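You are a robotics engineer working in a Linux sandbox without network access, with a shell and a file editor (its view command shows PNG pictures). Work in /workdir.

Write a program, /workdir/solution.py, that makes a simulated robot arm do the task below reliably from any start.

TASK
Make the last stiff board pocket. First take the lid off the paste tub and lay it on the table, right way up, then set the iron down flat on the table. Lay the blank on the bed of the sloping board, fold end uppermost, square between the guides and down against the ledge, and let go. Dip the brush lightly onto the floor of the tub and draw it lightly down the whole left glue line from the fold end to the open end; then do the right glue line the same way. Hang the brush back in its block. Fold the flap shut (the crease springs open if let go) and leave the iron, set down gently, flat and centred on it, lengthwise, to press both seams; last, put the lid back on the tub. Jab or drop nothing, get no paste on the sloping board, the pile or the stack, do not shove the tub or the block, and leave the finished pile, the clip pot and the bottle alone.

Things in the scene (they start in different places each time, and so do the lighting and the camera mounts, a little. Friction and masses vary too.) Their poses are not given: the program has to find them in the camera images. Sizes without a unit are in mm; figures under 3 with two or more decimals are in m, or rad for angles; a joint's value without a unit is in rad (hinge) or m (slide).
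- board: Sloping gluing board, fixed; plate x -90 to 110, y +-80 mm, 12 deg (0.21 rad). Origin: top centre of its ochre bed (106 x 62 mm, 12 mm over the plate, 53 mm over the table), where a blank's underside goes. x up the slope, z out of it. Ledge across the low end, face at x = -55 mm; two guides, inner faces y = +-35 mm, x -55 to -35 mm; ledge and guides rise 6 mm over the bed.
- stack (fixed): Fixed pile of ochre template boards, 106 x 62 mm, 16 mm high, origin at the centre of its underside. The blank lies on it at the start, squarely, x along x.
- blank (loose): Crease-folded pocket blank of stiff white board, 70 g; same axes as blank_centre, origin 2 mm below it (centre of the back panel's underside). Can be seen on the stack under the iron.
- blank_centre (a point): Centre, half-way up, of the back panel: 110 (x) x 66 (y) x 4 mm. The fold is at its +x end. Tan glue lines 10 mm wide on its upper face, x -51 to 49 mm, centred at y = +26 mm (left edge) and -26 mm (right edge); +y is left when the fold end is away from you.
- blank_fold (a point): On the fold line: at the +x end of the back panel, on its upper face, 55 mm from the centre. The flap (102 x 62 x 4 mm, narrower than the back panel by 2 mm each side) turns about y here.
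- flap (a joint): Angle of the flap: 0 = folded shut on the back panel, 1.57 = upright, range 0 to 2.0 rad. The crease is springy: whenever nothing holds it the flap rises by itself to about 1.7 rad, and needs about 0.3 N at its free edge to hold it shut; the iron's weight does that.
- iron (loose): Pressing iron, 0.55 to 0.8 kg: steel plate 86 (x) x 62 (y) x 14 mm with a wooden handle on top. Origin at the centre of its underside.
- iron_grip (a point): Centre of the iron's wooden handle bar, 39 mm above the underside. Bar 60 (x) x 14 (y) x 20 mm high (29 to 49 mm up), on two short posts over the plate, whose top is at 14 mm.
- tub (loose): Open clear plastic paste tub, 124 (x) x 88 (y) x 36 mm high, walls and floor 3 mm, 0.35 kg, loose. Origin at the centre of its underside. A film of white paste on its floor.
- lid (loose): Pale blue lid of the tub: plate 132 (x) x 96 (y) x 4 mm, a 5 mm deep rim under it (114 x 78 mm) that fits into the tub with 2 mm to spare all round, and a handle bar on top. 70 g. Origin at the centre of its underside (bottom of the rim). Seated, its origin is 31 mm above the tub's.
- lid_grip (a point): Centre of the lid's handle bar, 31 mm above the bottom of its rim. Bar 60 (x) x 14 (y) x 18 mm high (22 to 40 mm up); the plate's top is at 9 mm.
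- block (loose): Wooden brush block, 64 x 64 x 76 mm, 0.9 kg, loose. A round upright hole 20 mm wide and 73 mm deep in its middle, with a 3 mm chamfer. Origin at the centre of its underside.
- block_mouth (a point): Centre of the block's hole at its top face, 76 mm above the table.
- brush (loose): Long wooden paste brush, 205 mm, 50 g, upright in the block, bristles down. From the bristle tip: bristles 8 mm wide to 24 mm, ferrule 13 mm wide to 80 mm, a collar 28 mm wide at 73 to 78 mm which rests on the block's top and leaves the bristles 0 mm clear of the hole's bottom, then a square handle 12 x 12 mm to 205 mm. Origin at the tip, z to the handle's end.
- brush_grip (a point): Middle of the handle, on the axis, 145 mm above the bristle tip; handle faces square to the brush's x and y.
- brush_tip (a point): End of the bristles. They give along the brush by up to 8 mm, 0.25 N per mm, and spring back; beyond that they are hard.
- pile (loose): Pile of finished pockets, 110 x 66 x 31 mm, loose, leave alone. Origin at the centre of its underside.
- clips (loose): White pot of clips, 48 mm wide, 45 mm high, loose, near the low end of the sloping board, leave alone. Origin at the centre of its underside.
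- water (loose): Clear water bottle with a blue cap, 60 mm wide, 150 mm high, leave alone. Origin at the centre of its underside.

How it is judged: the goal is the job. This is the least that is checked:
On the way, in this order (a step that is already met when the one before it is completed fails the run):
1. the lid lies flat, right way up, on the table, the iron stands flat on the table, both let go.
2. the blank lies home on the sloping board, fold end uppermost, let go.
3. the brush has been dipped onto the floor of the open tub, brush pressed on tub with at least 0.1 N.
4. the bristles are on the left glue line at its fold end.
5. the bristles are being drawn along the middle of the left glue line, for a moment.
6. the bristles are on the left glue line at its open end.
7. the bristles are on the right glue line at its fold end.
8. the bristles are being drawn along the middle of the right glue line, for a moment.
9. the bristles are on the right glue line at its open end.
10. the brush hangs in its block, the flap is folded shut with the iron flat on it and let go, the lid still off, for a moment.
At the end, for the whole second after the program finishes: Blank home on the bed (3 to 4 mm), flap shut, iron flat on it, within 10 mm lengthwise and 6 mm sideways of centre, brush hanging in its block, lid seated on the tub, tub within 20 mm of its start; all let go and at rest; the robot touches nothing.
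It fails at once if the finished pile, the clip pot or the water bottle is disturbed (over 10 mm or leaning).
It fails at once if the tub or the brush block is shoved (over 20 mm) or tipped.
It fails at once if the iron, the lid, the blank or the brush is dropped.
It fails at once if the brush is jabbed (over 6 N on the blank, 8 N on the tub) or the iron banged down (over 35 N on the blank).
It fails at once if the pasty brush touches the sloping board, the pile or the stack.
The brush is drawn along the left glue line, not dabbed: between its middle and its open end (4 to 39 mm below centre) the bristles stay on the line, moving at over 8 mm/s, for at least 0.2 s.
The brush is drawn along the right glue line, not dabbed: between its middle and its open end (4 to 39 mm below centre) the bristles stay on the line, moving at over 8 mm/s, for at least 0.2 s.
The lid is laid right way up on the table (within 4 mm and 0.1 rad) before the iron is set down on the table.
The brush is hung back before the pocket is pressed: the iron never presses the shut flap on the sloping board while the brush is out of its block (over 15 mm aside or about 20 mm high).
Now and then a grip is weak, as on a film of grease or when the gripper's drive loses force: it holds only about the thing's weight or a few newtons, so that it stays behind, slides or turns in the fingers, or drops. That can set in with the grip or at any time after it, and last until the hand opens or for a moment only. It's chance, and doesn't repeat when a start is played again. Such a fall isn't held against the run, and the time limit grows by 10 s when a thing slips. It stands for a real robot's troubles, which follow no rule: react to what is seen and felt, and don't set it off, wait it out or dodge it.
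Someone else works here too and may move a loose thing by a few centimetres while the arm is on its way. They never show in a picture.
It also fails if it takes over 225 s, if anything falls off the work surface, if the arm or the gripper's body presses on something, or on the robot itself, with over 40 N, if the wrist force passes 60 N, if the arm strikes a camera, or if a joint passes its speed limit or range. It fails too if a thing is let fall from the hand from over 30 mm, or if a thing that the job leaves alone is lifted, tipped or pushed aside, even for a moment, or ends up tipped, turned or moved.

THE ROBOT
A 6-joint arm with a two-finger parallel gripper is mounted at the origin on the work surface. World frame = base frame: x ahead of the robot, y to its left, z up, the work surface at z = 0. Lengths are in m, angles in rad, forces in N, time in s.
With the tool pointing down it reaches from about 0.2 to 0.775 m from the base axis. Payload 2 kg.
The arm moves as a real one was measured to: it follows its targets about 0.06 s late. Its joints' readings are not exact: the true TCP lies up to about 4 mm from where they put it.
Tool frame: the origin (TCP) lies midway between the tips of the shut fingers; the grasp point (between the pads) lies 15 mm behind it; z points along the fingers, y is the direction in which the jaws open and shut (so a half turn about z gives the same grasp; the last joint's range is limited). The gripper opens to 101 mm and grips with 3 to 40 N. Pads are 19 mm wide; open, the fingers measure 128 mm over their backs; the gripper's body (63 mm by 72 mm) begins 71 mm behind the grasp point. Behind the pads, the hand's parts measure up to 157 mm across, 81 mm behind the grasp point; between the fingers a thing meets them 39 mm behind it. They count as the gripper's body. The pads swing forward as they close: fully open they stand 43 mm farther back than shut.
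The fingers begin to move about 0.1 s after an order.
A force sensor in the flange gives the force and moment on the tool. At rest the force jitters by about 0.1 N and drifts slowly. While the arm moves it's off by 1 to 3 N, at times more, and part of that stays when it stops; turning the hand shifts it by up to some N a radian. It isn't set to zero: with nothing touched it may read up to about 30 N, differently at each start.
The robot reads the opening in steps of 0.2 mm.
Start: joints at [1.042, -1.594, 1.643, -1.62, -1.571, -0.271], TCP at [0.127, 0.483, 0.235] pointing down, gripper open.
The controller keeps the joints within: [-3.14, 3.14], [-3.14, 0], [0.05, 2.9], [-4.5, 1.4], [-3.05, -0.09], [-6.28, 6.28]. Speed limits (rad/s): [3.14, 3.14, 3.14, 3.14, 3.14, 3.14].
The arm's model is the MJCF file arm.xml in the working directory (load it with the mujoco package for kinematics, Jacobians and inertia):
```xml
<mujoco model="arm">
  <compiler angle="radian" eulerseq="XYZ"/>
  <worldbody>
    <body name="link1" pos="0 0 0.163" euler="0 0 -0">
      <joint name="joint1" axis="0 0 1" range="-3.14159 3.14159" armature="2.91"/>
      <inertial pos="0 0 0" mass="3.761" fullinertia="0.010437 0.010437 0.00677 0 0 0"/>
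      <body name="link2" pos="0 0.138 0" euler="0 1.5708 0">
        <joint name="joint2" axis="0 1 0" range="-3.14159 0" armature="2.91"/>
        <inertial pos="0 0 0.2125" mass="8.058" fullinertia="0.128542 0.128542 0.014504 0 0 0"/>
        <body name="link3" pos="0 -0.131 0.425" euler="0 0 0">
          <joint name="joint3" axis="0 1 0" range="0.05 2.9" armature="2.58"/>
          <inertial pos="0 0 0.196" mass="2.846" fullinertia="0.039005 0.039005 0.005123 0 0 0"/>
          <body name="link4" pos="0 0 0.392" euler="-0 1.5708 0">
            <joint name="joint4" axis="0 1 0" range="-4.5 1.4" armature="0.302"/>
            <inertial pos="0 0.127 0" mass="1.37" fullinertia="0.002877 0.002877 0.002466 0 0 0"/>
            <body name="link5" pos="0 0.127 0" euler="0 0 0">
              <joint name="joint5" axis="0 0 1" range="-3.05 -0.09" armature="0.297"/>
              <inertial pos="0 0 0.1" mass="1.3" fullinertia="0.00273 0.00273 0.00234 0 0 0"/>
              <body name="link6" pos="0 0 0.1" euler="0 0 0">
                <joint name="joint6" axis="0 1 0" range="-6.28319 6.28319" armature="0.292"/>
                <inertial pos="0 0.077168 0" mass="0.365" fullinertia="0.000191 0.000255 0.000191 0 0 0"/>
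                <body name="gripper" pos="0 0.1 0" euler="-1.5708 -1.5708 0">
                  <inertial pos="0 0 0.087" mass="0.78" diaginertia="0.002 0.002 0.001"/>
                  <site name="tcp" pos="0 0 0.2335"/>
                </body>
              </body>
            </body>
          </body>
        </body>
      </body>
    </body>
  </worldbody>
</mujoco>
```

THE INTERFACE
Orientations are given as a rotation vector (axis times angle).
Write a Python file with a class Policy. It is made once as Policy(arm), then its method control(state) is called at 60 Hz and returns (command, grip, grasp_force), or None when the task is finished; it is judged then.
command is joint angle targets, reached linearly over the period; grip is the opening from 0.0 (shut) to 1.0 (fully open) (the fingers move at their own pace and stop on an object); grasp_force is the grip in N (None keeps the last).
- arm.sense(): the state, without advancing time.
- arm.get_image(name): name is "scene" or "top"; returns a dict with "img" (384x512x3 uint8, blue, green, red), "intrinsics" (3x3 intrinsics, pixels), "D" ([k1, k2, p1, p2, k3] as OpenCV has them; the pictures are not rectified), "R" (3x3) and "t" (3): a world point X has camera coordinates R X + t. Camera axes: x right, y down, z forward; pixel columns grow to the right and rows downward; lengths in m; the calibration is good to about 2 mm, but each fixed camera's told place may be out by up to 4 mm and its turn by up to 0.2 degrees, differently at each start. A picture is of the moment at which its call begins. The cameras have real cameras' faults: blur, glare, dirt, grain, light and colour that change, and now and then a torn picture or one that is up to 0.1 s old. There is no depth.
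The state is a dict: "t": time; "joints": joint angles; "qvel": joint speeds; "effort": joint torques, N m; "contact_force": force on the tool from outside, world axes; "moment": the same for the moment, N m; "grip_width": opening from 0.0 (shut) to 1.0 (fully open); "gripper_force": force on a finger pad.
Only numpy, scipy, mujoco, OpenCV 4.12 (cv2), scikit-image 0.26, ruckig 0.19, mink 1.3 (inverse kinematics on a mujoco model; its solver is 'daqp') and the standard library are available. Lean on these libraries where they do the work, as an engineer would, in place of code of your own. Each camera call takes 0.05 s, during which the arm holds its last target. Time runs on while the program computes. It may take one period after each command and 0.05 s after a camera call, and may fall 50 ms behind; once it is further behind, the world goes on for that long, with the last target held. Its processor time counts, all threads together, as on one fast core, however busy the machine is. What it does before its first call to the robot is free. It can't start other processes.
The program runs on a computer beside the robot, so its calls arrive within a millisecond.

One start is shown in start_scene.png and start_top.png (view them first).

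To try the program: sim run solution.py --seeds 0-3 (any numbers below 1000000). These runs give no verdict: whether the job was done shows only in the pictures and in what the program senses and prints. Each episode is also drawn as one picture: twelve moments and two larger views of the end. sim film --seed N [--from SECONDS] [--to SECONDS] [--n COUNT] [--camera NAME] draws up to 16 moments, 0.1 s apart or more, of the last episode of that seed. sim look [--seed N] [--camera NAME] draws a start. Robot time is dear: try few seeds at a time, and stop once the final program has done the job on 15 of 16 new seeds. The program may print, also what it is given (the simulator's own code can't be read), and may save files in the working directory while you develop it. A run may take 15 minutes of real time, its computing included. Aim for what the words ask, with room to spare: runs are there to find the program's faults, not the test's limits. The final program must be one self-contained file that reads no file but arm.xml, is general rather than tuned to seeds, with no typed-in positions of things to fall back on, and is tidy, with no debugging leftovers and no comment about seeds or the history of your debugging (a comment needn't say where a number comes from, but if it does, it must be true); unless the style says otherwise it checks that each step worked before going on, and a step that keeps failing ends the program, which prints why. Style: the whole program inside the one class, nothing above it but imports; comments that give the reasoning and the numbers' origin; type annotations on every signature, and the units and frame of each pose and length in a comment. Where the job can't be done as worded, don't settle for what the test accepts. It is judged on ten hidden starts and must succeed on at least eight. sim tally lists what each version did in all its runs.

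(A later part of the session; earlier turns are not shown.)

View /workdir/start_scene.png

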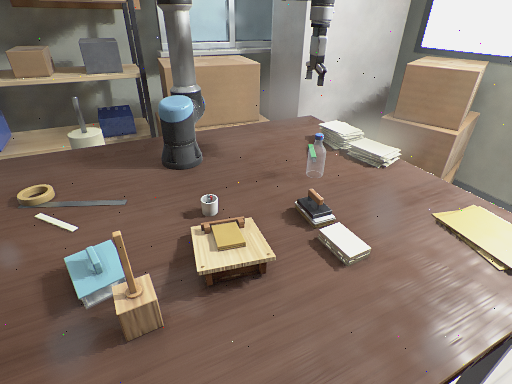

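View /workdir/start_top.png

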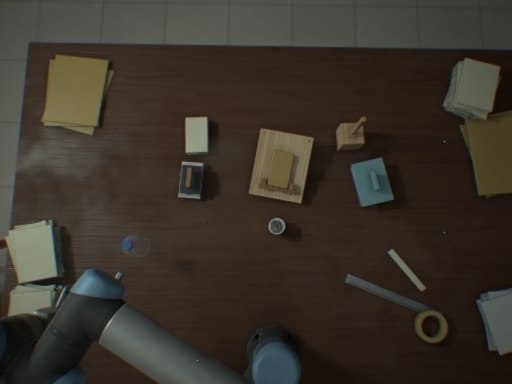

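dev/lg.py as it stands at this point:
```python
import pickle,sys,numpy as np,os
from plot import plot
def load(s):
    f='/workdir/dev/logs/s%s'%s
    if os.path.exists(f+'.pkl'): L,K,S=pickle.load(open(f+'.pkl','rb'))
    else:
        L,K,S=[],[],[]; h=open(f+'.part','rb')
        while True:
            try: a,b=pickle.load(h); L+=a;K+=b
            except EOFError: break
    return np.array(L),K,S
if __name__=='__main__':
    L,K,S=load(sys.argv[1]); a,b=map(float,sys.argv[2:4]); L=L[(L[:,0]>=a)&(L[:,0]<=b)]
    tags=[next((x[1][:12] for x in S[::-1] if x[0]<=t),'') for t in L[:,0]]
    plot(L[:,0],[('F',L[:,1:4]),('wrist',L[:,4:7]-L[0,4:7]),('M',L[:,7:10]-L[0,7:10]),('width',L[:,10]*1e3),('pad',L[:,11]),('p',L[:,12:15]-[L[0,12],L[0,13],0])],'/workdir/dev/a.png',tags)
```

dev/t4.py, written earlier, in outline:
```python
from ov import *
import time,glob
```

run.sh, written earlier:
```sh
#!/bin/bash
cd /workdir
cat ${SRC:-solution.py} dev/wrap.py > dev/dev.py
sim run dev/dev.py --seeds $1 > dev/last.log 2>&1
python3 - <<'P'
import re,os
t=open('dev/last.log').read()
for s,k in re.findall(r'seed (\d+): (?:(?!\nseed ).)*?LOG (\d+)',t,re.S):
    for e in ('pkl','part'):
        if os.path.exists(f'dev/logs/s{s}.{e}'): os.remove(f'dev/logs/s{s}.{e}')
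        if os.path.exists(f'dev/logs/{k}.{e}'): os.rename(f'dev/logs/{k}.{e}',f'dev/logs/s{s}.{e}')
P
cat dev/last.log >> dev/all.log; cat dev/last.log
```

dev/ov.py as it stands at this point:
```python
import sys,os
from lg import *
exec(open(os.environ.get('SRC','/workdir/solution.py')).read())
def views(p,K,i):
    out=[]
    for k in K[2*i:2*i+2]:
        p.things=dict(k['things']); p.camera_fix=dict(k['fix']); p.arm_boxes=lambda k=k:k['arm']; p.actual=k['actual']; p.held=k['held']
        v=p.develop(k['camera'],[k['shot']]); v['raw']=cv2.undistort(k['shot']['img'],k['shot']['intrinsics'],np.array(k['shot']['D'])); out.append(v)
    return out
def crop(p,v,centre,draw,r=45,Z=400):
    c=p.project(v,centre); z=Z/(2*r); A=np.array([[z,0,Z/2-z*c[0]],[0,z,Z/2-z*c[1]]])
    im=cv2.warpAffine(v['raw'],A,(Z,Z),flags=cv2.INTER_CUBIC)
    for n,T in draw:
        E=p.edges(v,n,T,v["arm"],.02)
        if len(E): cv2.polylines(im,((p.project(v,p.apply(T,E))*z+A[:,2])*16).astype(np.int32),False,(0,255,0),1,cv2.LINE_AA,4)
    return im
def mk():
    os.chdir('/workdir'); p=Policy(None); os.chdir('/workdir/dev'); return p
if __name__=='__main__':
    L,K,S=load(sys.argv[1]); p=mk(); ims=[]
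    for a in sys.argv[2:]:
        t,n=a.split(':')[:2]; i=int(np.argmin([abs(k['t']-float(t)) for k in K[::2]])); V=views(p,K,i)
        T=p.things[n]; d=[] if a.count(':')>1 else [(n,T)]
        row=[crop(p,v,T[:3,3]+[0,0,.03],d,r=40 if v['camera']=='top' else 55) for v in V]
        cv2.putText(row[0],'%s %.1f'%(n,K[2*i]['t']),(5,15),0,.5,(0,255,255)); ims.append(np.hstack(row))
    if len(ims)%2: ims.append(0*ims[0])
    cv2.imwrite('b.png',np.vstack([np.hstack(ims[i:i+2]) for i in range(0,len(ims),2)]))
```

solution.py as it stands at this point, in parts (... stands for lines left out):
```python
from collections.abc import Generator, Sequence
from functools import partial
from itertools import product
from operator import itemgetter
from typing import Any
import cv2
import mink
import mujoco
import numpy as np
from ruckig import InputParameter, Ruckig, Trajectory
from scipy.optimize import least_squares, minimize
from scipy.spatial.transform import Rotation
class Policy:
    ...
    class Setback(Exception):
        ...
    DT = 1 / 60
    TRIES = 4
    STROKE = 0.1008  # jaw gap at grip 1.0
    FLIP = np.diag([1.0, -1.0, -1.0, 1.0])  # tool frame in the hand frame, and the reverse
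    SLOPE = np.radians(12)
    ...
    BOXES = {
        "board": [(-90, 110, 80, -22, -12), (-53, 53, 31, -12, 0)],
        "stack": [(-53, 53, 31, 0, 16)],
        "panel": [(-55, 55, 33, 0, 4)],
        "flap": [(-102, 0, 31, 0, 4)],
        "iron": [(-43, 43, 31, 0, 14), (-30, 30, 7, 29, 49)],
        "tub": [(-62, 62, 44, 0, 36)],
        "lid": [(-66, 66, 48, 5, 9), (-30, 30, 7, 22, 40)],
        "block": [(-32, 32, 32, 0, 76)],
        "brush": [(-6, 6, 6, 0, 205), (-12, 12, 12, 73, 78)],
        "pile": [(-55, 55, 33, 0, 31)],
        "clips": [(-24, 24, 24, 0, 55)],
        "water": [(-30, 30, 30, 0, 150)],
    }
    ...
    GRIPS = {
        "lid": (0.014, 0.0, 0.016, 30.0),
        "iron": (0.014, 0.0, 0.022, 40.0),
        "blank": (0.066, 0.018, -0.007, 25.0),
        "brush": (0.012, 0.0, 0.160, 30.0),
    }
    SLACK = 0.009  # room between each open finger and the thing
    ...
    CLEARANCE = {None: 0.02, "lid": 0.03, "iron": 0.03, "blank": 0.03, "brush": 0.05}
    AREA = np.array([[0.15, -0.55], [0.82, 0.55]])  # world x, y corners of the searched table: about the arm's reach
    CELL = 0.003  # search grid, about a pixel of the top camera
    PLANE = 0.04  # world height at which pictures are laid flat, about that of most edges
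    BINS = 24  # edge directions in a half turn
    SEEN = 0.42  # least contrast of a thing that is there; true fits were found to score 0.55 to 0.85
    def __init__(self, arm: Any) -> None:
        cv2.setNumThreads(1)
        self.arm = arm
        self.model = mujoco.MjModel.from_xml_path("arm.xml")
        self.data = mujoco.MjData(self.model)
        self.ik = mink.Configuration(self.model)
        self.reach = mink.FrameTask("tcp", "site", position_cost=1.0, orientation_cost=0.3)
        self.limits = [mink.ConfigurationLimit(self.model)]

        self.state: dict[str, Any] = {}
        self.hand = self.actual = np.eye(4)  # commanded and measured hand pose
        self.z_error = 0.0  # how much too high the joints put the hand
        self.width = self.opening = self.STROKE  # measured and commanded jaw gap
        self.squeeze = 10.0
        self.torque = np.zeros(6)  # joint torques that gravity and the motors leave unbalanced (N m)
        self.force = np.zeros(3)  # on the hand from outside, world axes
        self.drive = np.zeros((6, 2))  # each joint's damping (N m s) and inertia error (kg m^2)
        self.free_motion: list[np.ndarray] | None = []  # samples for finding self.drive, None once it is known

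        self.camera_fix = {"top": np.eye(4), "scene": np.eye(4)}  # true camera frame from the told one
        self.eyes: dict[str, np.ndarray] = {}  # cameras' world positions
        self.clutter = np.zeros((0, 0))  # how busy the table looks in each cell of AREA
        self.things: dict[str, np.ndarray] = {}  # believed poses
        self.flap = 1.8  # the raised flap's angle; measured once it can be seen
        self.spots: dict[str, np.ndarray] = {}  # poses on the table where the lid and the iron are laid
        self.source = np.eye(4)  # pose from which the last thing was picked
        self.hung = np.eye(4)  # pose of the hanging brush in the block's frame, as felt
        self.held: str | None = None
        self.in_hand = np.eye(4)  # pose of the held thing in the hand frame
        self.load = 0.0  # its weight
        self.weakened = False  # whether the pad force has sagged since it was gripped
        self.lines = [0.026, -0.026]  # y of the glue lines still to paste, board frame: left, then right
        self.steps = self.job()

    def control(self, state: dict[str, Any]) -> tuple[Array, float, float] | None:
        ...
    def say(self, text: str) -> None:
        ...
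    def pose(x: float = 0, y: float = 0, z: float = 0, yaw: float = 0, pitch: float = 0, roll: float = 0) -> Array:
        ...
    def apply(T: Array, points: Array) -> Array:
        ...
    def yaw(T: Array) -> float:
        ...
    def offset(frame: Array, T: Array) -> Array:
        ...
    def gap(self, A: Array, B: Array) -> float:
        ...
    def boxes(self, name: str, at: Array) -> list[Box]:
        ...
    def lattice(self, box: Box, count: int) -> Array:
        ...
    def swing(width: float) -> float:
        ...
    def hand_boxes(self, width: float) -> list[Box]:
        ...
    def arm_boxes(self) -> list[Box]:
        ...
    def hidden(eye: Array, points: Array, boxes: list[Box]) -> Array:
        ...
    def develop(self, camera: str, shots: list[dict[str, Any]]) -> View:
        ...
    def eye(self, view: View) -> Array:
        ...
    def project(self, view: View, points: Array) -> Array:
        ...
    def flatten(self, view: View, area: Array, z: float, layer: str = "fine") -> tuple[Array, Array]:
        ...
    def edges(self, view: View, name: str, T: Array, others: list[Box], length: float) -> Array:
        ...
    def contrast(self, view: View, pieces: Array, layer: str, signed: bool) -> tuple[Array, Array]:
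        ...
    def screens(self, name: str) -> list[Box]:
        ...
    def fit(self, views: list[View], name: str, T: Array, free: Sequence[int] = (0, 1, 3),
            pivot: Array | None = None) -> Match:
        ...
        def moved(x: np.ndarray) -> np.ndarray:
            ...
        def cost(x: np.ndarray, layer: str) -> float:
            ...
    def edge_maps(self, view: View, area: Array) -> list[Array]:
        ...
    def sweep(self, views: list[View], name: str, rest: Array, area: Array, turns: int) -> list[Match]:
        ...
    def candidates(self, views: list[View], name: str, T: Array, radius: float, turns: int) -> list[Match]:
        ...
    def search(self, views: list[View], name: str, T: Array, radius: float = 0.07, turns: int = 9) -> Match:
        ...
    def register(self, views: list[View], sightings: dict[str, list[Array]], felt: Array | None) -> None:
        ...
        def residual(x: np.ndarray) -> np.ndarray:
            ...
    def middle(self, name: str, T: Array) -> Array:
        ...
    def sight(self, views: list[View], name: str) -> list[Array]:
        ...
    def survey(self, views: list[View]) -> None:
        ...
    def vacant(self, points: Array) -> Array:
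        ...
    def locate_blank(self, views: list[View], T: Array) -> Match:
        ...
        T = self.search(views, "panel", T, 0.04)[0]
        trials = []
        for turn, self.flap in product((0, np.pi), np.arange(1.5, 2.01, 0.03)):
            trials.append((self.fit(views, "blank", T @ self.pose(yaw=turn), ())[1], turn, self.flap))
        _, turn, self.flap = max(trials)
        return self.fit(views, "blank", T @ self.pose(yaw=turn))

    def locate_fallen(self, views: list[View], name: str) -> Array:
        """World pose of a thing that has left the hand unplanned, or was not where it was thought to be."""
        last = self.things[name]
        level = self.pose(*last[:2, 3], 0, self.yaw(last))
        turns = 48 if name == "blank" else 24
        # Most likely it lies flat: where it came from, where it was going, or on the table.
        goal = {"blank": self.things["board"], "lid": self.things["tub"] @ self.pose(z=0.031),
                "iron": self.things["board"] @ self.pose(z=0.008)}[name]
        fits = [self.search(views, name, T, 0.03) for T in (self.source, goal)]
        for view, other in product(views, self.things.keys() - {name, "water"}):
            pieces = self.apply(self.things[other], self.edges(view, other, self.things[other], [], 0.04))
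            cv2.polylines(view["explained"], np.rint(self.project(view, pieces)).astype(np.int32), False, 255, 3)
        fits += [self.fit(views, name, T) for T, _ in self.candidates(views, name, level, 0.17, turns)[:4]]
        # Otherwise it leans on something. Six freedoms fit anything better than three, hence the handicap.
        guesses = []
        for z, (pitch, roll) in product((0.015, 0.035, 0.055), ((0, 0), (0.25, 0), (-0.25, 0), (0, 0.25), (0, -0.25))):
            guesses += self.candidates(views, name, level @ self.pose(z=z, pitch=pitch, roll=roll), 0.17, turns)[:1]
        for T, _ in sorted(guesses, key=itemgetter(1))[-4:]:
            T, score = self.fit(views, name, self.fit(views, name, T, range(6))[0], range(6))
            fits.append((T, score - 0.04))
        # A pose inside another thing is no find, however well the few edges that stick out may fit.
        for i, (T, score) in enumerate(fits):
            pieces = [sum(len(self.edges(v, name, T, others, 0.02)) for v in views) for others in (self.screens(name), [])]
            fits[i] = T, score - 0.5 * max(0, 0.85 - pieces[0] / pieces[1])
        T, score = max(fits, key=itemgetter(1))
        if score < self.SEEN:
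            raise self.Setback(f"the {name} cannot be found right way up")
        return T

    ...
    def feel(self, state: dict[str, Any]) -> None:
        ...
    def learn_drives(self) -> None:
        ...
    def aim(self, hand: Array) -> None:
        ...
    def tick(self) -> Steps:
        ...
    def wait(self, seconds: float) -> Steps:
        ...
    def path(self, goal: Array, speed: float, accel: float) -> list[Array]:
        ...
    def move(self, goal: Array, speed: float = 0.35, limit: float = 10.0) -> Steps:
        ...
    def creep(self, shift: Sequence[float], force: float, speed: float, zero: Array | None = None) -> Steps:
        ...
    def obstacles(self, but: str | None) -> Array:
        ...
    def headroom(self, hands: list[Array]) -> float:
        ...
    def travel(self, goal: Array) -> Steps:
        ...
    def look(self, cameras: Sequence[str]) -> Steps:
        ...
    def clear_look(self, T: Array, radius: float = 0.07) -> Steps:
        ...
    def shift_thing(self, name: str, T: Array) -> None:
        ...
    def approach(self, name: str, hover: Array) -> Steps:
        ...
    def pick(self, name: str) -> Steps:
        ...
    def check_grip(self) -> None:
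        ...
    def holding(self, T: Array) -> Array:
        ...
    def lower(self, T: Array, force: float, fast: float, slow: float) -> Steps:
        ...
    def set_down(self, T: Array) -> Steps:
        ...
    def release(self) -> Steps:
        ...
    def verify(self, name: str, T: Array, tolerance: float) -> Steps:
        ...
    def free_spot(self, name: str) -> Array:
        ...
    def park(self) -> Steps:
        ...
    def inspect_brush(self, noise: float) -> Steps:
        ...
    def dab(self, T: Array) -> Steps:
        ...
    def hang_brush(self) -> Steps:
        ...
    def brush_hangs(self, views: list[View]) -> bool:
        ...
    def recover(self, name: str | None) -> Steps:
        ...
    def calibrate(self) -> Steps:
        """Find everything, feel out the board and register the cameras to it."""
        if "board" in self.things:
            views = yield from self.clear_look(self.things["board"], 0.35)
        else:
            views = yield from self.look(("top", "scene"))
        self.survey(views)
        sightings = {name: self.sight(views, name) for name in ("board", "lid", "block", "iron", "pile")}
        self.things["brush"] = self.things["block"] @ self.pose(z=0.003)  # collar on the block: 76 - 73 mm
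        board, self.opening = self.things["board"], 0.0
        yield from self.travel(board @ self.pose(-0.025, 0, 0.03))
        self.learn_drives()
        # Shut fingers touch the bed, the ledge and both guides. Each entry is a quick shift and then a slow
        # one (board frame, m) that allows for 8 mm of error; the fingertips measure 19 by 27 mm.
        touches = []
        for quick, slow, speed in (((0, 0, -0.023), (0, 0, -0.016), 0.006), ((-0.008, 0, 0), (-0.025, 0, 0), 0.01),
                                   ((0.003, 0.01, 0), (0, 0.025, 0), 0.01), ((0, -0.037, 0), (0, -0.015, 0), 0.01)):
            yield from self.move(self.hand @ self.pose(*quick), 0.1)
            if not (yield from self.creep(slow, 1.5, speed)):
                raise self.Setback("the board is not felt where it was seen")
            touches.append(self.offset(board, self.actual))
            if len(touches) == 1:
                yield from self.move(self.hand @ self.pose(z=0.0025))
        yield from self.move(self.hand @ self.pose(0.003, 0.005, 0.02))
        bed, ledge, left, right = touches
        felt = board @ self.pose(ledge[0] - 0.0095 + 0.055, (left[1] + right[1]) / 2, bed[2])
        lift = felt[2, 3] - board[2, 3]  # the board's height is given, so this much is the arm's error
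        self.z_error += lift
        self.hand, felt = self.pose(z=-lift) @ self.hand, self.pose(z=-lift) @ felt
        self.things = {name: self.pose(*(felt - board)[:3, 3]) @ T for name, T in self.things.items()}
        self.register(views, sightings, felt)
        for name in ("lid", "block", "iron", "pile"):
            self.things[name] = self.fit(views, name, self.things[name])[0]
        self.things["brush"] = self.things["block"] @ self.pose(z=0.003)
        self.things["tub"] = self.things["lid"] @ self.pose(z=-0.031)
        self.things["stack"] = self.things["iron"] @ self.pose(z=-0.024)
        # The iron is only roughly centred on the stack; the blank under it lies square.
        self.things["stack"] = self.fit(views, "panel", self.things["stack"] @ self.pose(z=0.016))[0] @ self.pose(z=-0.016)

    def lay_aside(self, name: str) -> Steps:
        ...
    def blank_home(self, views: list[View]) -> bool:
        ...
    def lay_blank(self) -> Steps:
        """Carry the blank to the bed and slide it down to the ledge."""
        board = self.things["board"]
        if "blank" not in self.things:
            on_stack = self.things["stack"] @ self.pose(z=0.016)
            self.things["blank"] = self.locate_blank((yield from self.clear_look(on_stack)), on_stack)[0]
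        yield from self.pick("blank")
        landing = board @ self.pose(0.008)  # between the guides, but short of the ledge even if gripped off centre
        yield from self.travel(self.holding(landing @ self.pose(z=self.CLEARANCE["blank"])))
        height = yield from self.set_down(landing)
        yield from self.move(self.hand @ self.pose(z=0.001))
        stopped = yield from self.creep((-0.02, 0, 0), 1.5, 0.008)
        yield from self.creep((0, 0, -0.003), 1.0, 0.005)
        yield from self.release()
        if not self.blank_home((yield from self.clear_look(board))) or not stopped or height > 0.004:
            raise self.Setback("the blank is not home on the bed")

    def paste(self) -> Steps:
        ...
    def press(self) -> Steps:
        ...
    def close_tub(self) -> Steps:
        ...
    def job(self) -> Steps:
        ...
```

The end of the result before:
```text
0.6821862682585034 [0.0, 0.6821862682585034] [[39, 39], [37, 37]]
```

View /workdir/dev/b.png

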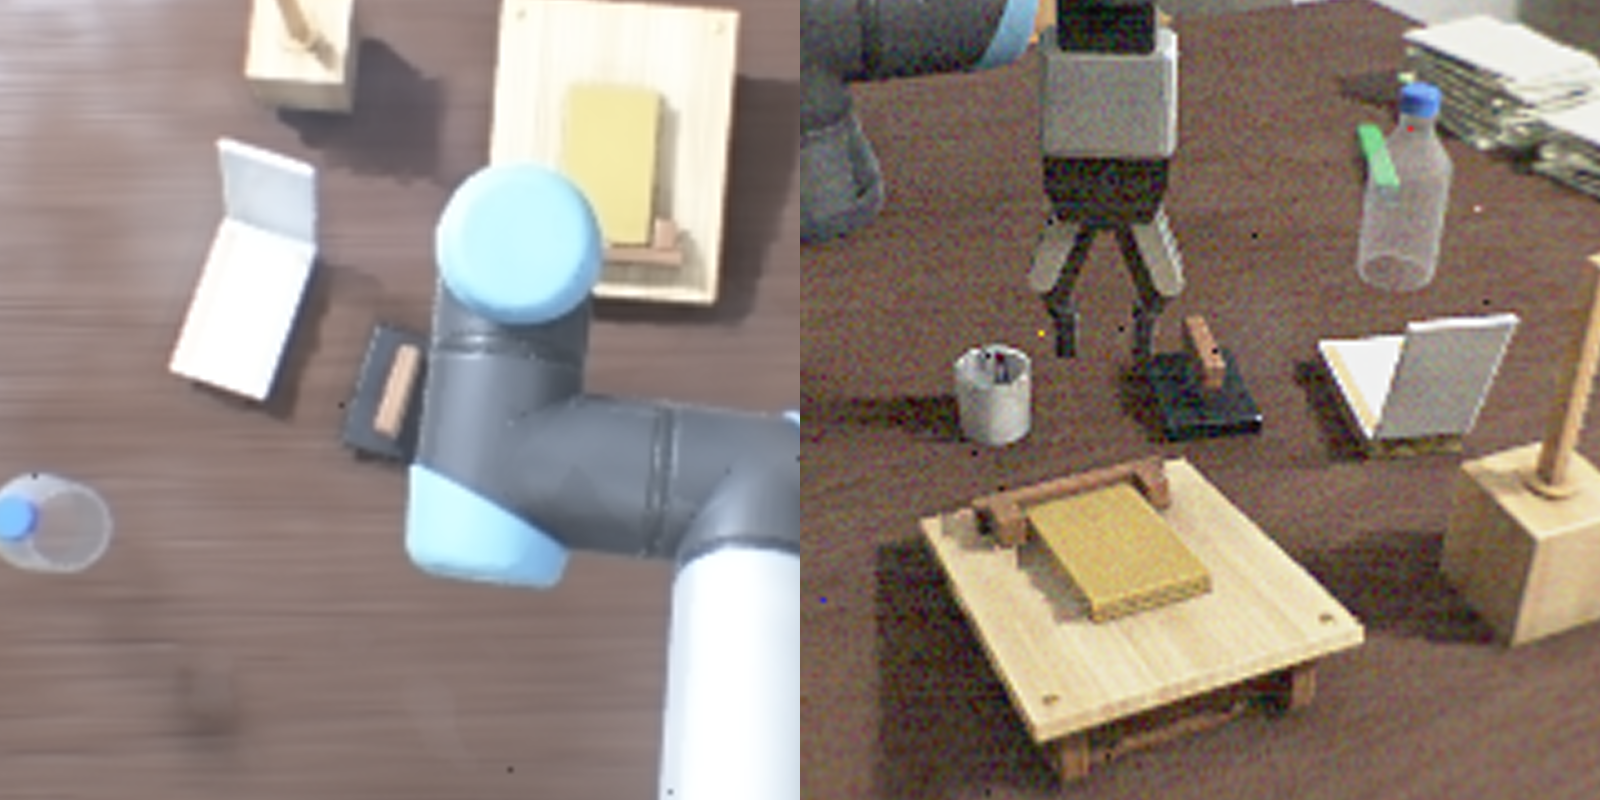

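```bash
cd /workdir/dev; while pgrep -f "run.sh" >/dev/null; do sleep 3; done; cat r1.txt
```

```text
seed 4: ran (149.66 s, 3.59 s of it while the program computed)
  peaks (forces smoothed over 0.04 s; joint_speed as a share of its limit): {'wrist_N': 9.27, 'joint_speed': 0.53}
  printed:
    LOG 1799220024072
      12.5 s  done: find the things
      14.7 s      . search1 lid [-1.7  1.1  0. ] [ 0.   0.  -0.2] 0.74
      17.0 s      . shift lid [ 0.  -0.6  0. ] [0. 0. 0.]
      24.9 s      . lower lid -0.4 load 0.61 weak False
      26.1 s      . verify lid [-1.  -0.4  0. ] [ 0.   0.  -0.5] 0.83 flap 1.80
      26.1 s  done: lay the lid aside
      28.9 s      . search1 iron [1.1 0.1 0. ] [ 0.   0.  -0.3] 0.68
      31.2 s      . shift iron [ 0.  -0.4  0. ] [0. 0. 0.]
      40.0 s      . lower iron 0.2 load 5.60 weak False
      41.2 s      . verify iron [-1.5  1.1  0. ] [0.  0.  0.3] 0.72 flap 1.80
      41.2 s  done: set the iron aside
      43.0 s      . search2 panel [-0.3 -0.6  0. ] [0. 0. 1.] 0.74
      43.0 s      . locate_blank blank [-0.9 -0.5  0. ] [ 0.  0. -3.] 0.81 flap 1.86
      45.3 s      . search1 blank [-0.1  0.9  0. ] [ 0.   0.  -0.8] 0.80
      47.8 s      . shift blank [-0.   0.1  0. ] [ 0.  0. -0.]
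      56.1 s      . lower blank 0.4 load 0.54 weak False
      58.2 s      . ledge [ 0.1 -0.   0.5] [-0. -0. -0.]
      60.8 s      . search2 panel [ 0.1 -0.4  0. ] [0.  0.  1.8] 0.64
      60.8 s      . locate_blank blank [-0.   0.2  0. ] [ 0.   0.  -0.3] 0.71 flap 1.68
      60.8 s  done: lay the blank on the bed
      64.0 s      . search1 block [-0.   0.1  0. ] [ 0.   0.  -0.1] 0.71
      66.8 s      . shift brush [0.  0.8 0. ] [ 0.  0. -0.]
      73.5 s      . search1 tub [-1.4 -1.1  0. ] [0.  0.  0.5] 0.67
      77.1 s      . lower brush -2.9 load 0.43 weak False
      79.7 s      . inspect_brush brush [ 0.3 -0.   0. ] [-0.  -0.4  0. ] 0.66 flap 1.68
      84.2 s      . lower brush -3.2 load 0.43 weak False
      88.6 s      . inspect_brush brush [-0.3  0.   0. ] [-0.   0.7 -0. ] 0.68 flap 1.68
      91.2 s      . search1 tub [-1.4 -1.1  0. ] [0.  0.  0.2] 0.67
      94.8 s      . lower brush -3.1 load 0.43 weak False
      97.6 s      . inspect_brush brush [0.7 0.  0. ] [ 0.  -0.7  0. ] 0.62 flap 1.68
     102.2 s      . lower brush -3.2 load 0.43 weak False
     106.6 s      . inspect_brush brush [-2.1  0.   0.1] [-0.   1.6 -0. ] 0.60 flap 1.68
     109.0 s      . search1 block [0.1 0.1 0. ] [ 0.   0.  -0.1] 0.73
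     109.3 s      . inspect_brush brush [1.3 0.  0. ] [-0.  -0.3 -0. ] 0.65 flap 1.68
     115.6 s      . lower brush 0.5 load 0.43 weak False
     116.8 s      . brush_hangs brush [0.8 1.7 0. ] [0. 0. 0.] 0.60 flap 1.68
     116.8 s  done: paste both lines
     119.7 s      . search1 iron [-1.2  1.2  0. ] [0.  0.  0.2] 0.73
     122.1 s      . shift iron [0.  0.4 0. ] [ 0.  0. -0.]
     133.0 s      . lower iron 0.4 load 5.74 weak False
     134.2 s      . verify iron [-4.1  0.3  0. ] [0.  0.  0.6] 0.75 flap 1.68
     134.2 s  done: fold and press
     136.5 s      . search1 lid [-0.9 -0.4  0. ] [ 0.   0.  -0.6] 0.83
     139.0 s      . shift lid [0.  0.2 0. ] [0. 0. 0.]
     143.3 s      . search1 tub [-0.4 -3.7  0. ] [ 0.   0.  -1.1] 0.71
     146.8 s      . lower lid 0.8 load 0.49 weak False
     148.0 s      . verify lid [-2.   1.7  0. ] [0.  0.  0.1] 0.74 flap 1.68
     148.0 s  done: put the lid back
    wall 372 in control 78 looks 26
seed 6: ran (150.13 s, 4.35 s of it while the program computed)
  peaks (forces smoothed over 0.04 s; joint_speed as a share of its limit): {'wrist_N': 11.95, 'joint_speed': 0.53}
  printed:
    LOG 1799220023630
      13.2 s  done: find the things
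      15.4 s      . search1 lid [-0.2 -1.2  0. ] [0.  0.  0.3] 0.76
      17.9 s      . shift lid [ 0.  -0.1  0. ] [0. 0. 0.]
      25.7 s      . lower lid -0.3 load 0.65 weak False
      26.9 s      . verify lid [ 0.4 -2.   0. ] [ 0.  0. -0.] 0.82 flap 1.80
      26.9 s  done: lay the lid aside
      29.7 s      . search1 iron [ 0.3 -1.   0. ] [0.  0.  0.6] 0.75
      32.1 s      . shift iron [-0.  -0.8  0. ] [0. 0. 0.]
      40.9 s      . lower iron 0.1 load 7.12 weak False
      42.1 s      . verify iron [ 1.2 -0.7  0. ] [ 0.   0.  -0.4] 0.71 flap 1.80
      42.1 s  done: set the iron aside
      43.6 s      . search2 panel [0.9 1.5 0. ] [ 0.   0.  -0.6] 0.74
      43.6 s      . locate_blank blank [-0.3 -0.2  0. ] [0.  0.  0.7] 0.78 flap 1.89
      46.0 s      . search1 blank [-0.7  0.6  0. ] [ 0.   0.  -0.1] 0.78
      48.7 s      . shift blank [-0.   0.6  0. ] [0. 0. 0.]
      57.0 s      . lower blank 0.3 load 0.60 weak False
      59.6 s      . ledge [-4.3 -0.   0.3] [-0. -0. -0.]
      62.1 s      . search2 panel [0.5 0.4 0. ] [-0.  -0.   0.6] 0.63
      62.1 s      . locate_blank blank [-0.3 -0.1  0. ] [ 0.  -0.  -0.3] 0.70 flap 1.71
      62.1 s  done: lay the blank on the bed
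      64.8 s      . search1 block [0.1 0.  0. ] [0.  0.  0.3] 0.73
      67.5 s      . shift brush [-0.   0.4  0. ] [0. 0. 0.]
      72.8 s      . search1 tub [0.7 1.1 0. ] [0.  0.  0.1] 0.79
      76.3 s      . lower brush -3.4 load 0.49 weak False
      79.2 s      . inspect_brush brush [-1.1 -0.   0. ] [-0.  -0.3  0. ] 0.66 flap 1.71
      83.8 s      . lower brush -2.9 load 0.49 weak False
      88.1 s      . inspect_brush brush [-1.1 -0.   0. ] [ 0.  -0.4  0. ] 0.67 flap 1.71
      91.0 s      . search1 tub [0.6 1.  0. ] [0.  0.  0.2] 0.79
      94.7 s      . lower brush -3.1 load 0.49 weak False
      97.3 s      . inspect_brush brush [-1.  0.  0.] [ 0.  -0.5 -0. ] 0.59 flap 1.71
     101.9 s      . lower brush -3.1 load 0.49 weak False
     106.2 s      . inspect_brush brush [-1.3  0.   0. ] [ 0.  -0.3  0. ] 0.60 flap 1.71
     108.7 s      . search1 block [0.3 0.1 0. ] [0.  0.  0.3] 0.74
     109.0 s      . inspect_brush brush [-1.8 -0.   0. ] [0.  0.8 0. ] 0.61 flap 1.71
     115.2 s      . lower brush 0.5 load 0.49 weak False
     116.4 s      . brush_hangs brush [-1.1  2.7  0. ] [ 0.  0. -0.] 0.63 flap 1.71
     116.4 s  done: paste both lines
     119.3 s      . search1 iron [ 1.3 -1.2  0. ] [0.  0.  2.1] 0.62
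     121.7 s      . shift iron [0.  0.1 0. ] [0. 0. 0.]
     131.9 s      . lower iron 3.8 load 7.29 weak False
     133.5 s      . verify iron [3.8 0.1 0. ] [-0.   0.   0.6] 0.73 flap 1.71
     135.1 s      . search2 iron [1.6 0.5 0. ] [-0.   0.   0.6] 0.74
     135.1 s  done: fold and press
     137.1 s      . search1 lid [ 0.4 -1.9  0. ] [ 0.   0.  -0.1] 0.82
     139.5 s      . shift lid [0.  0.2 0. ] [0. 0. 0.]
     143.8 s      . search1 tub [2.3 3.2 0. ] [ 0.   0.  -2.3] 0.72
     147.4 s      . lower lid 0.7 load 0.63 weak False
     148.5 s      . verify lid [ 0.2 -1.   0. ] [0.  0.  0.8] 0.76 flap 1.71
     148.5 s  done: put the lid back
    wall 379 in control 81 looks 28
seed 7: ran (150.56 s, 3.84 s of it while the program computed)
  peaks (forces smoothed over 0.04 s; joint_speed as a share of its limit): {'wrist_N': 8.94, 'joint_speed': 0.54}
  printed:
    LOG 1799220023965
      12.7 s  done: find the things
      15.0 s      . search1 lid [-0.8  0.7  0. ] [ 0.   0.  -0.4] 0.79
      17.4 s      . shift lid [ 0.  -0.3  0. ] [ 0.  0. -0.]
      25.3 s      . lower lid -0.4 load 0.68 weak False
      26.4 s      . verify lid [-0.9 -0.7  0. ] [ 0.   0.  -0.7] 0.82 flap 1.80
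      26.4 s  done: lay the lid aside
      29.4 s      . search1 iron [0.2 0.7 0. ] [0.  0.  0.3] 0.68
      31.9 s      . shift iron [0.  0.9 0. ] [ 0.  0. -0.]
      40.7 s      . lower iron 0.2 load 6.83 weak False
      41.8 s      . verify iron [-1.4 -1.4  0. ] [0.  0.  2.4] 0.62 flap 1.80
      41.8 s  done: set the iron aside
      43.6 s      . search2 panel [ 4.  -0.6  0. ] [ 0.   0.  -1.2] 0.78
      43.6 s      . locate_blank blank [-2.6  0.3  0. ] [0.  0.  1.3] 0.84 flap 1.89
      46.0 s      . search1 blank [2.  0.2 0. ] [ 0.   0.  -0.6] 0.77
      48.6 s      . shift blank [0.  0.2 0. ] [ 0.  0. -0.]
      57.0 s      . lower blank 0.3 load 0.62 weak False
      59.1 s      . ledge [-0.2  0.   0.3] [ 0. -0.  0.]
      61.7 s      . search2 panel [-0.7  0.1 -0. ] [-0.   0.   0.2] 0.64
      61.7 s      . locate_blank blank [-0.9  0.1 -0. ] [ 0.  -0.  -0.1] 0.70 flap 1.74
      61.7 s  done: lay the blank on the bed
      64.8 s      . search1 block [-0.   0.2  0. ] [ 0.   0.  -0.2] 0.68
      67.7 s      . shift brush [0.  0.8 0. ] [0. 0. 0.]
      74.5 s      . search1 tub [-0.7 -1.4  0. ] [ 0.   0.  -0.2] 0.73
      78.1 s      . lower brush -3.2 load 0.48 weak False
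      80.8 s      . inspect_brush brush [-2.1 -0.   0. ] [-0.   1.1 -0. ] 0.66 flap 1.74
      85.4 s      . lower brush -3.1 load 0.48 weak False
      89.7 s      . inspect_brush brush [-0.3  0.   0. ] [-0.  -0.9  0. ] 0.61 flap 1.74
      92.3 s      . search1 tub [-1.  -1.4  0. ] [ 0.   0.  -0.3] 0.73
      95.9 s      . lower brush -3.5 load 0.48 weak False
      98.7 s      . inspect_brush brush [0.6 0.  0. ] [ 0.  -1.2  0. ] 0.59 flap 1.74
     103.2 s      . lower brush -3.0 load 0.48 weak False
     107.6 s      . inspect_brush brush [-0.6 -0.   0. ] [-0.   0.3  0. ] 0.61 flap 1.74
     110.1 s      . search1 block [-0.   0.2  0. ] [ 0.   0.  -0.3] 0.71
     110.5 s      . inspect_brush brush [0.6 0.  0. ] [0.  0.1 0. ] 0.62 flap 1.74
     116.6 s      . lower brush 1.0 load 0.48 weak False
     117.8 s      . brush_hangs brush [1.  2.4 0. ] [0. 0. 0.] 0.57 flap 1.74
     117.8 s  done: paste both lines
     120.5 s      . search1 iron [-1.5 -1.4  0. ] [0.  0.  2.6] 0.62
     122.9 s      . shift iron [0.  0.6 0. ] [ 0.  0. -0.]
     133.9 s      . lower iron 0.4 load 6.99 weak False
     135.1 s      . verify iron [-1.9 -0.3 -0. ] [-0.   0.   0.1] 0.67 flap 1.74
     135.1 s  done: fold and press
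     137.5 s      . search1 lid [-0.8 -0.7  0. ] [ 0.   0.  -0.9] 0.82
     139.9 s      . shift lid [-0.   0.1  0. ] [ 0.  0. -0.]
     144.2 s      . search1 tub [ 0.3 -3.8  0. ] [0.  0.  1.4] 0.74
     147.8 s      . lower lid 0.8 load 0.53 weak False
     148.9 s      . verify lid [-0.7  1.   0. ] [0.  0.  0.2] 0.79 flap 1.74
     148.9 s  done: put the lid back
    wall 368 in control 77 looks 26
seed 4 drawn, picture: /workdir/pics/film_35_4.png
seed 6 drawn, picture: /workdir/pics/film_35_6.png
seed 7 drawn, picture: /workdir/pics/film_35_7.png
3 run
```

```bash
cd /workdir/dev; python3 lg.py 6 122 134; python3 - <<'E'
s=open('ov.py').read()
s=s.replace('''    for k in K[2*i:2*i+2]:
''','''    for k in [k for k in K if k['t']==times(K)[i]]:
        p.flap=k.get('flap',1.8)
''').replace("def views(","def times(K): return sorted({k['t'] for k in K})\ndef at(K,t): return int(np.argmin([abs(x-t) for x in times(K)]))\ndef views(")
s=s.replace("i=int(np.argmin([abs(k['t']-float(t)) for k in K[::2]]))","i=at(K,float(t))").replace("K[2*i]['t']","times(K)[i]")
s=s.replace("ims.append(np.hstack(row))","ims+=row").replace("if len(ims)%2: ims.append(0*ims[0])","ims+=[0*ims[0]]*(-len(ims)%4)").replace("np.hstack(ims[i:i+2]) for i in range(0,len(ims),2)","np.hstack(ims[i:i+4]) for i in range(0,len(ims),4)")
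open('ov.py','w').write(s)
E
python3 ov.py 6 62:blank:x 135:iron:x 43.6:stack:x 148.5:lid:x 116.4:brush:x
```

View /workdir/dev/a.png

View /workdir/dev/b.png

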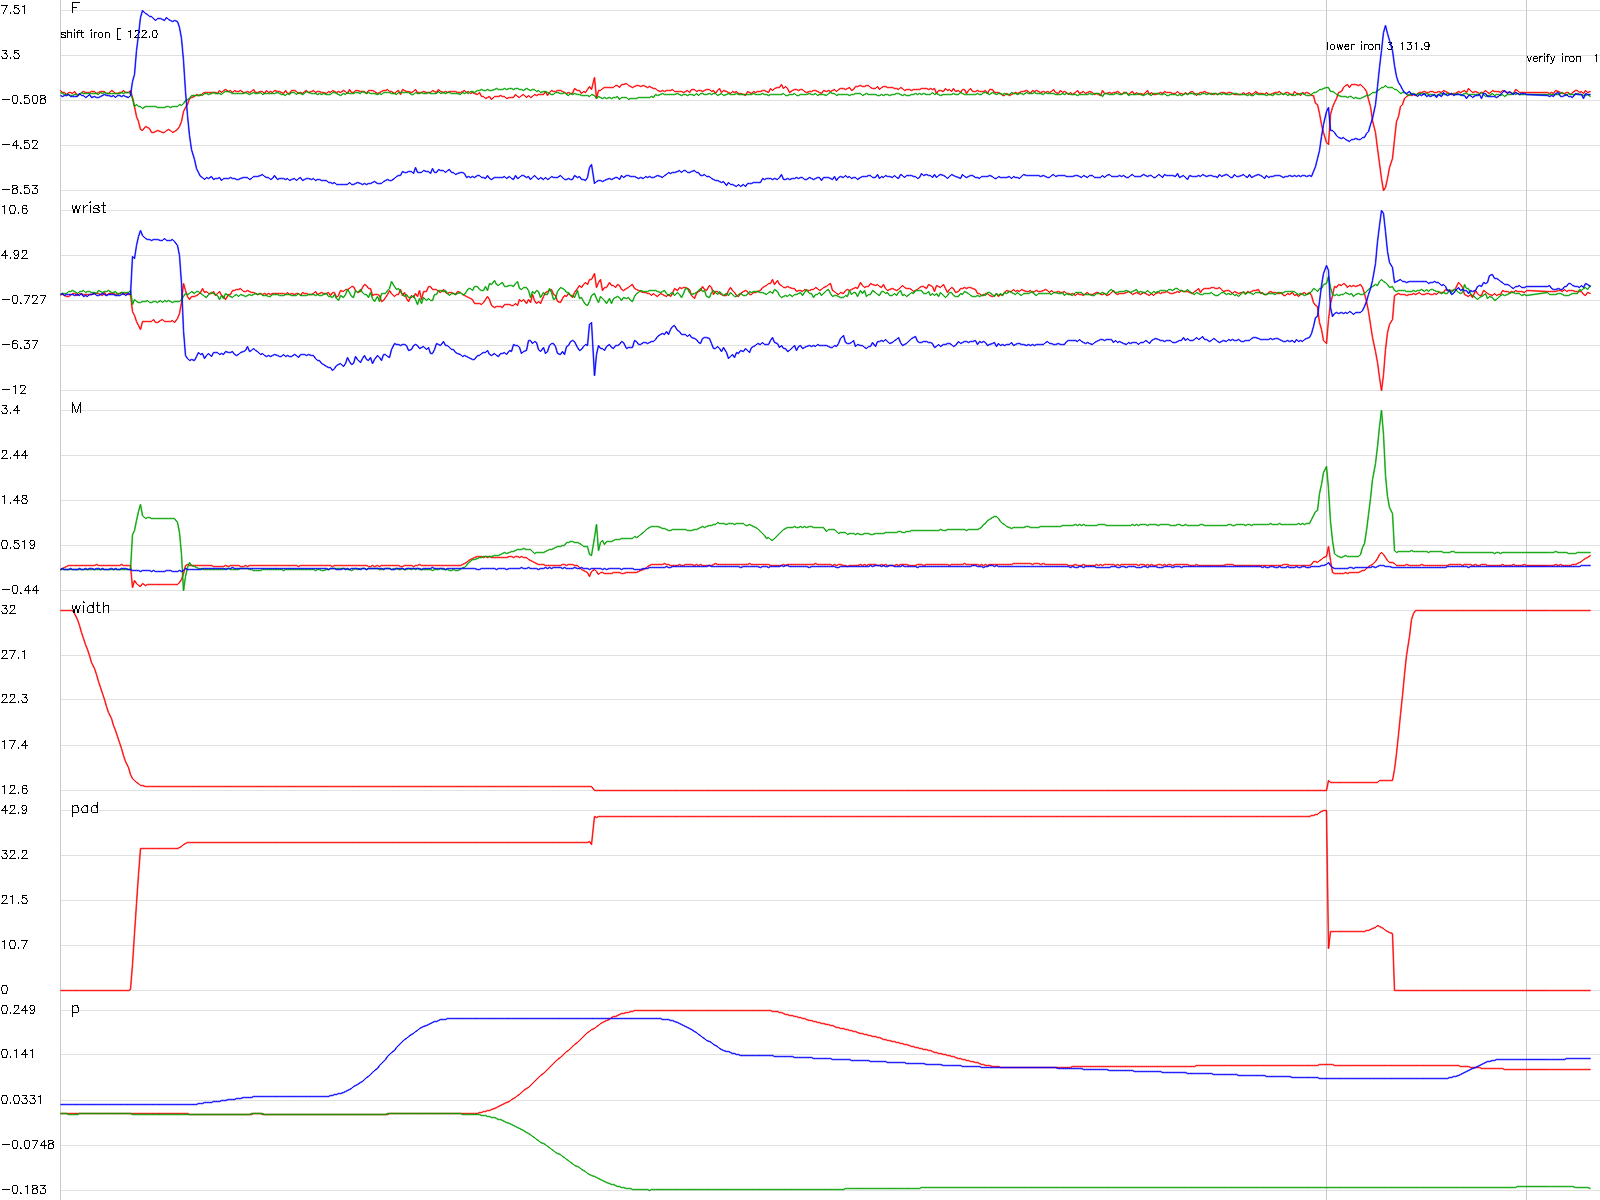

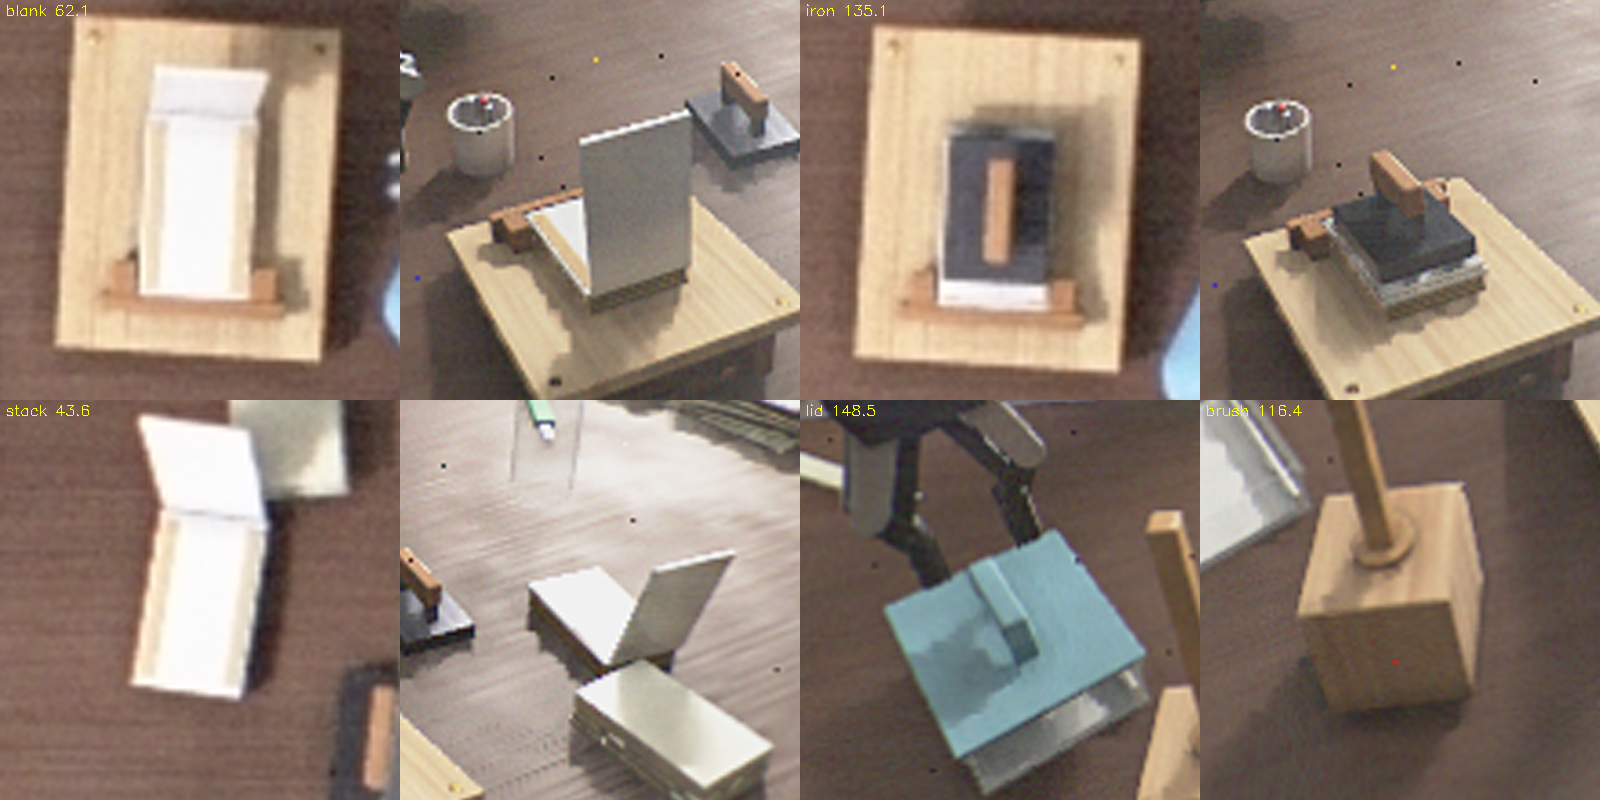

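```bash
cd /workdir; python3 - <<'E'
s=open('solution.py').read()
def rep(a,b):
    global s
    assert s.count(a)==1,(s.count(a),a); s=s.replace(a,b)
rep('''        # A pose inside another thing is no find, however well the few edges that stick out may fit.
        for i, (T, score) in enumerate(fits):
            pieces = [sum(len(self.edges(v, name, T, others, 0.02)) for v in views) for others in (self.screens(name), [])]
            fits[i] = T, score - 0.5 * max(0, 0.85 - pieces[0] / pieces[1])
        T, score = max(fits, key=itemgetter(1))
''','''        # Other things have edges too: mark down poses that are buried in one, or that have the wrong colours.
        for i, (T, score) in enumerate(fits):
            exposed, whole = (sum(len(self.edges(v, name, T, B, 0.02)) for v in views) for B in (self.screens(name), []))
            strange = np.linalg.norm(self.tint(views, name, T) - self.tints[name], axis=-1).mean()
            fits[i] = T, score - 0.5 * max(0, 0.85 - exposed / whole) - 0.25 * max(0, strange - 0.4)
        T, score = max(fits, key=itemgetter(1))
''')
rep('''    def locate_fallen(''','''    def tint(self, views: list[View], name: str, T: Array) -> Array:
        """Log colour, in each view, of the top of each box of a thing at the world pose T."""
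        tops = [self.lattice((B @ self.pose(z=half[2]), half * [0.7, 0.7, 0]), 4) for B, half in self.boxes(name, T)]
        pixels = [self.project(view, np.array(tops)).astype(np.float32) for view in views]
        colours = [cv2.remap(view["fine"], uv, None, cv2.INTER_LINEAR) for view, uv in zip(views, pixels)]
        return np.log(np.median(colours, axis=2) + 0.1)

    def locate_fallen(''')
rep('''        self.flap = 1.8 ''','''        self.tints: dict[str, np.ndarray] = {}  # colours of the carried things when first seen
        self.flap = 1.8 ''')
rep('''        self.things["tub"] = self.things["lid"] @''','''        self.tints = {name: self.tint(views, name, self.things[name]) for name in ("lid", "iron")}
        self.things["tub"] = self.things["lid"] @''')
rep('''            self.things["blank"] = self.locate_blank((yield from self.clear_look(on_stack)), on_stack)[0]
''','''            views = yield from self.clear_look(on_stack)
            self.things["blank"] = self.locate_blank(views, on_stack)[0]
            self.tints["blank"] = self.tint(views, "blank", self.things["blank"])
''')
open('solution.py','w').write(s)
E
cd dev; (./run.sh 8-15 > r2.txt &) ; cat > t8.py <<'E'
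from t4 import *
for s in map(int,sys.argv[1:]):
    L,K,S=load(s);p=mk()
    two=[i for i,t in enumerate(times(K)) if sum(k['t']==t for k in K)==2]
    V0=views(p,K,0); views(p,K,1); tints={n:p.tint(V0,n,p.things[n]) for n in ('lid','iron')}; th0=dict(p.things)
    V=views(p,K,two[1]); B=p.locate_blank(V,p.things['stack']@p.pose(z=.016))[0]; tints['blank']=p.tint(V,'blank',B); th0['blank']=B
    for i in two[2:3]:
        for n in ('lid','iron','blank'):
            V=views(p,K,i); p.tints=tints; p.things['blank']=p.things['board']
            T=p.things[n];p.source=th0[n]
            vis=[len(p.edges(v,n,T,v['arm'],.02))/len(p.edges(v,n,T,[],.02)) for v in V]
            p.things[n]=p.pose(.04,-.05,.08)@T;t0=time.time()
            try: r=show(T,p.locate_fallen(V,n))
            except p.Setback as e: r=e
            print(s,round(times(K)[i]),n,np.array(vis),r,'strange',np.linalg.norm(p.tint(V,n,T)-tints[n],axis=-1).mean().round(2),round(time.time()-t0,1))
E
OMP_NUM_THREADS=1 python3 t8.py 4 6 7;  while pgrep -f "run.sh" >/dev/null; do sleep 3; done; cat > sm.sh <<'E'
grep -v "      \. " $1 | grep -v "done: [fl].* \(things\|aside\)\|LOG\|printed\|drawn"
E
bash sm.sh r2.txt
```

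```text
4 61 lid [1. 1.] [-0.2 -0.2  0. ] [ 0.   0.  -0.5] strange 0.08 10.5
4 61 iron [0.97 1.  ] [0.8 1.1 0. ] [0.  0.  0.5] strange 0.08 8.8
4 61 blank [1. 1.] [-1.5 -0.3  0. ] [0.  0.  0.1] strange 0.47 14.6
6 62 lid [0.73 0.7 ] [-0.8 -1.3  0. ] [0.  0.  0.2] strange 0.25 8.2
6 62 iron [1. 1.] [0.3 0.3 0. ] [ 0.   0.  -0.8] strange 0.26 7.1
6 62 blank [1. 1.] [0.1 0.2 0. ] [-0.  -0.  -0.8] strange 0.39 13.3
7 62 lid [1. 1.] [ 0.2 -1.3  0. ] [ 0.  0. -0.] strange 0.06 6.9
7 62 iron [0.95 1.  ] [-0.3 -0.5  0. ] [ 0.   0.  -0.1] strange 0.09 6.3
7 62 blank [1. 1.] [-2.1 -0.  -0. ] [-0.   0.  -1.4] strange 0.18 10.5
seed 8: ran (151.08 s, 5.12 s of it while the program computed)
  peaks (forces smoothed over 0.04 s; joint_speed as a share of its limit): {'wrist_N': 9.95, 'joint_speed': 0.54}
      43.0 s  done: set the iron aside
      63.2 s  done: lay the blank on the bed
     117.7 s  done: paste both lines
     135.6 s  done: fold and press
     149.5 s  done: put the lid back
    wall 333 in control 78 looks 26
seed 9: ran (173.22 s, 9.6 s of it while the program computed)
  peaks (forces smoothed over 0.04 s; joint_speed as a share of its limit): {'wrist_N': 12.59, 'joint_speed': 0.53}
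      41.6 s  done: set the iron aside
      61.8 s  could not lay the blank on the bed: the blank is not home on the bed
      86.1 s  done: lay the blank on the bed
     140.5 s  done: paste both lines
     157.8 s  done: fold and press
     171.5 s  done: put the lid back
    wall 379 in control 94 looks 31
seed 10: ran (150.38 s, 5.58 s of it while the program computed)
  peaks (forces smoothed over 0.04 s; joint_speed as a share of its limit): {'wrist_N': 10.64, 'joint_speed': 0.53}
      42.8 s  done: set the iron aside
      62.2 s  done: lay the blank on the bed
     117.9 s  done: paste both lines
     134.9 s  done: fold and press
     148.8 s  done: put the lid back
    wall 339 in control 82 looks 26
seed 11: ran (151.7 s, 5.78 s of it while the program computed)
  peaks (forces smoothed over 0.04 s; joint_speed as a share of its limit): {'wrist_N': 8.65, 'joint_speed': 0.67}
      43.0 s  done: set the iron aside
      63.4 s  done: lay the blank on the bed
     118.8 s  done: paste both lines
     136.4 s  done: fold and press
     150.1 s  done: put the lid back
    wall 331 in control 82 looks 26
seed 12: ran (163.22 s, 7.17 s of it while the program computed)
  peaks (forces smoothed over 0.04 s; joint_speed as a share of its limit): {'wrist_N': 9.89, 'joint_speed': 0.54}
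      41.9 s  done: set the iron aside
      61.6 s  done: lay the blank on the bed
     117.3 s  done: paste both lines
     126.0 s  could not fold and press: the grip on the iron is weak
     147.8 s  done: fold and press
     161.6 s  done: put the lid back
    wall 342 in control 84 looks 29
seed 13: ran (229.92 s, 9.36 s of it while the program computed)
  peaks (forces smoothed over 0.04 s; joint_speed as a share of its limit): {'wrist_N': 9.44, 'joint_speed': 0.53}
      23.6 s  could not lay the lid aside: the grip on the lid is weak
      58.8 s  done: set the iron aside
      78.2 s  done: lay the blank on the bed
      94.1 s  could not paste both lines: the grip on the brush has weakened
     150.3 s  the brush's tip is 6 mm aside
     150.3 s  could not paste both lines: the brush turned during the stroke
     197.1 s  done: paste both lines
     214.3 s  done: fold and press
     228.2 s  done: put the lid back
    wall 482 in control 117 looks 41
seed 14: ran (163.86 s, 5.86 s of it while the program computed)
  peaks (forces smoothed over 0.04 s; joint_speed as a share of its limit): {'wrist_N': 9.94, 'joint_speed': 0.49}
      42.7 s  done: set the iron aside
      63.0 s  done: lay the blank on the bed
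      74.2 s  could not paste both lines: the grip on the brush is weak
     131.8 s  done: paste both lines
     148.5 s  done: fold and press
     162.3 s  done: put the lid back
    wall 327 in control 71 looks 29
seed 15: ran (151.1 s, 5.13 s of it while the program computed)
  peaks (forces smoothed over 0.04 s; joint_speed as a share of its limit): {'wrist_N': 9.74, 'joint_speed': 0.57}
      42.0 s  done: set the iron aside
      62.9 s  done: lay the blank on the bed
     117.8 s  done: paste both lines
     135.8 s  done: fold and press
     149.5 s  done: put the lid back
    wall 293 in control 67 looks 26
8 run
```

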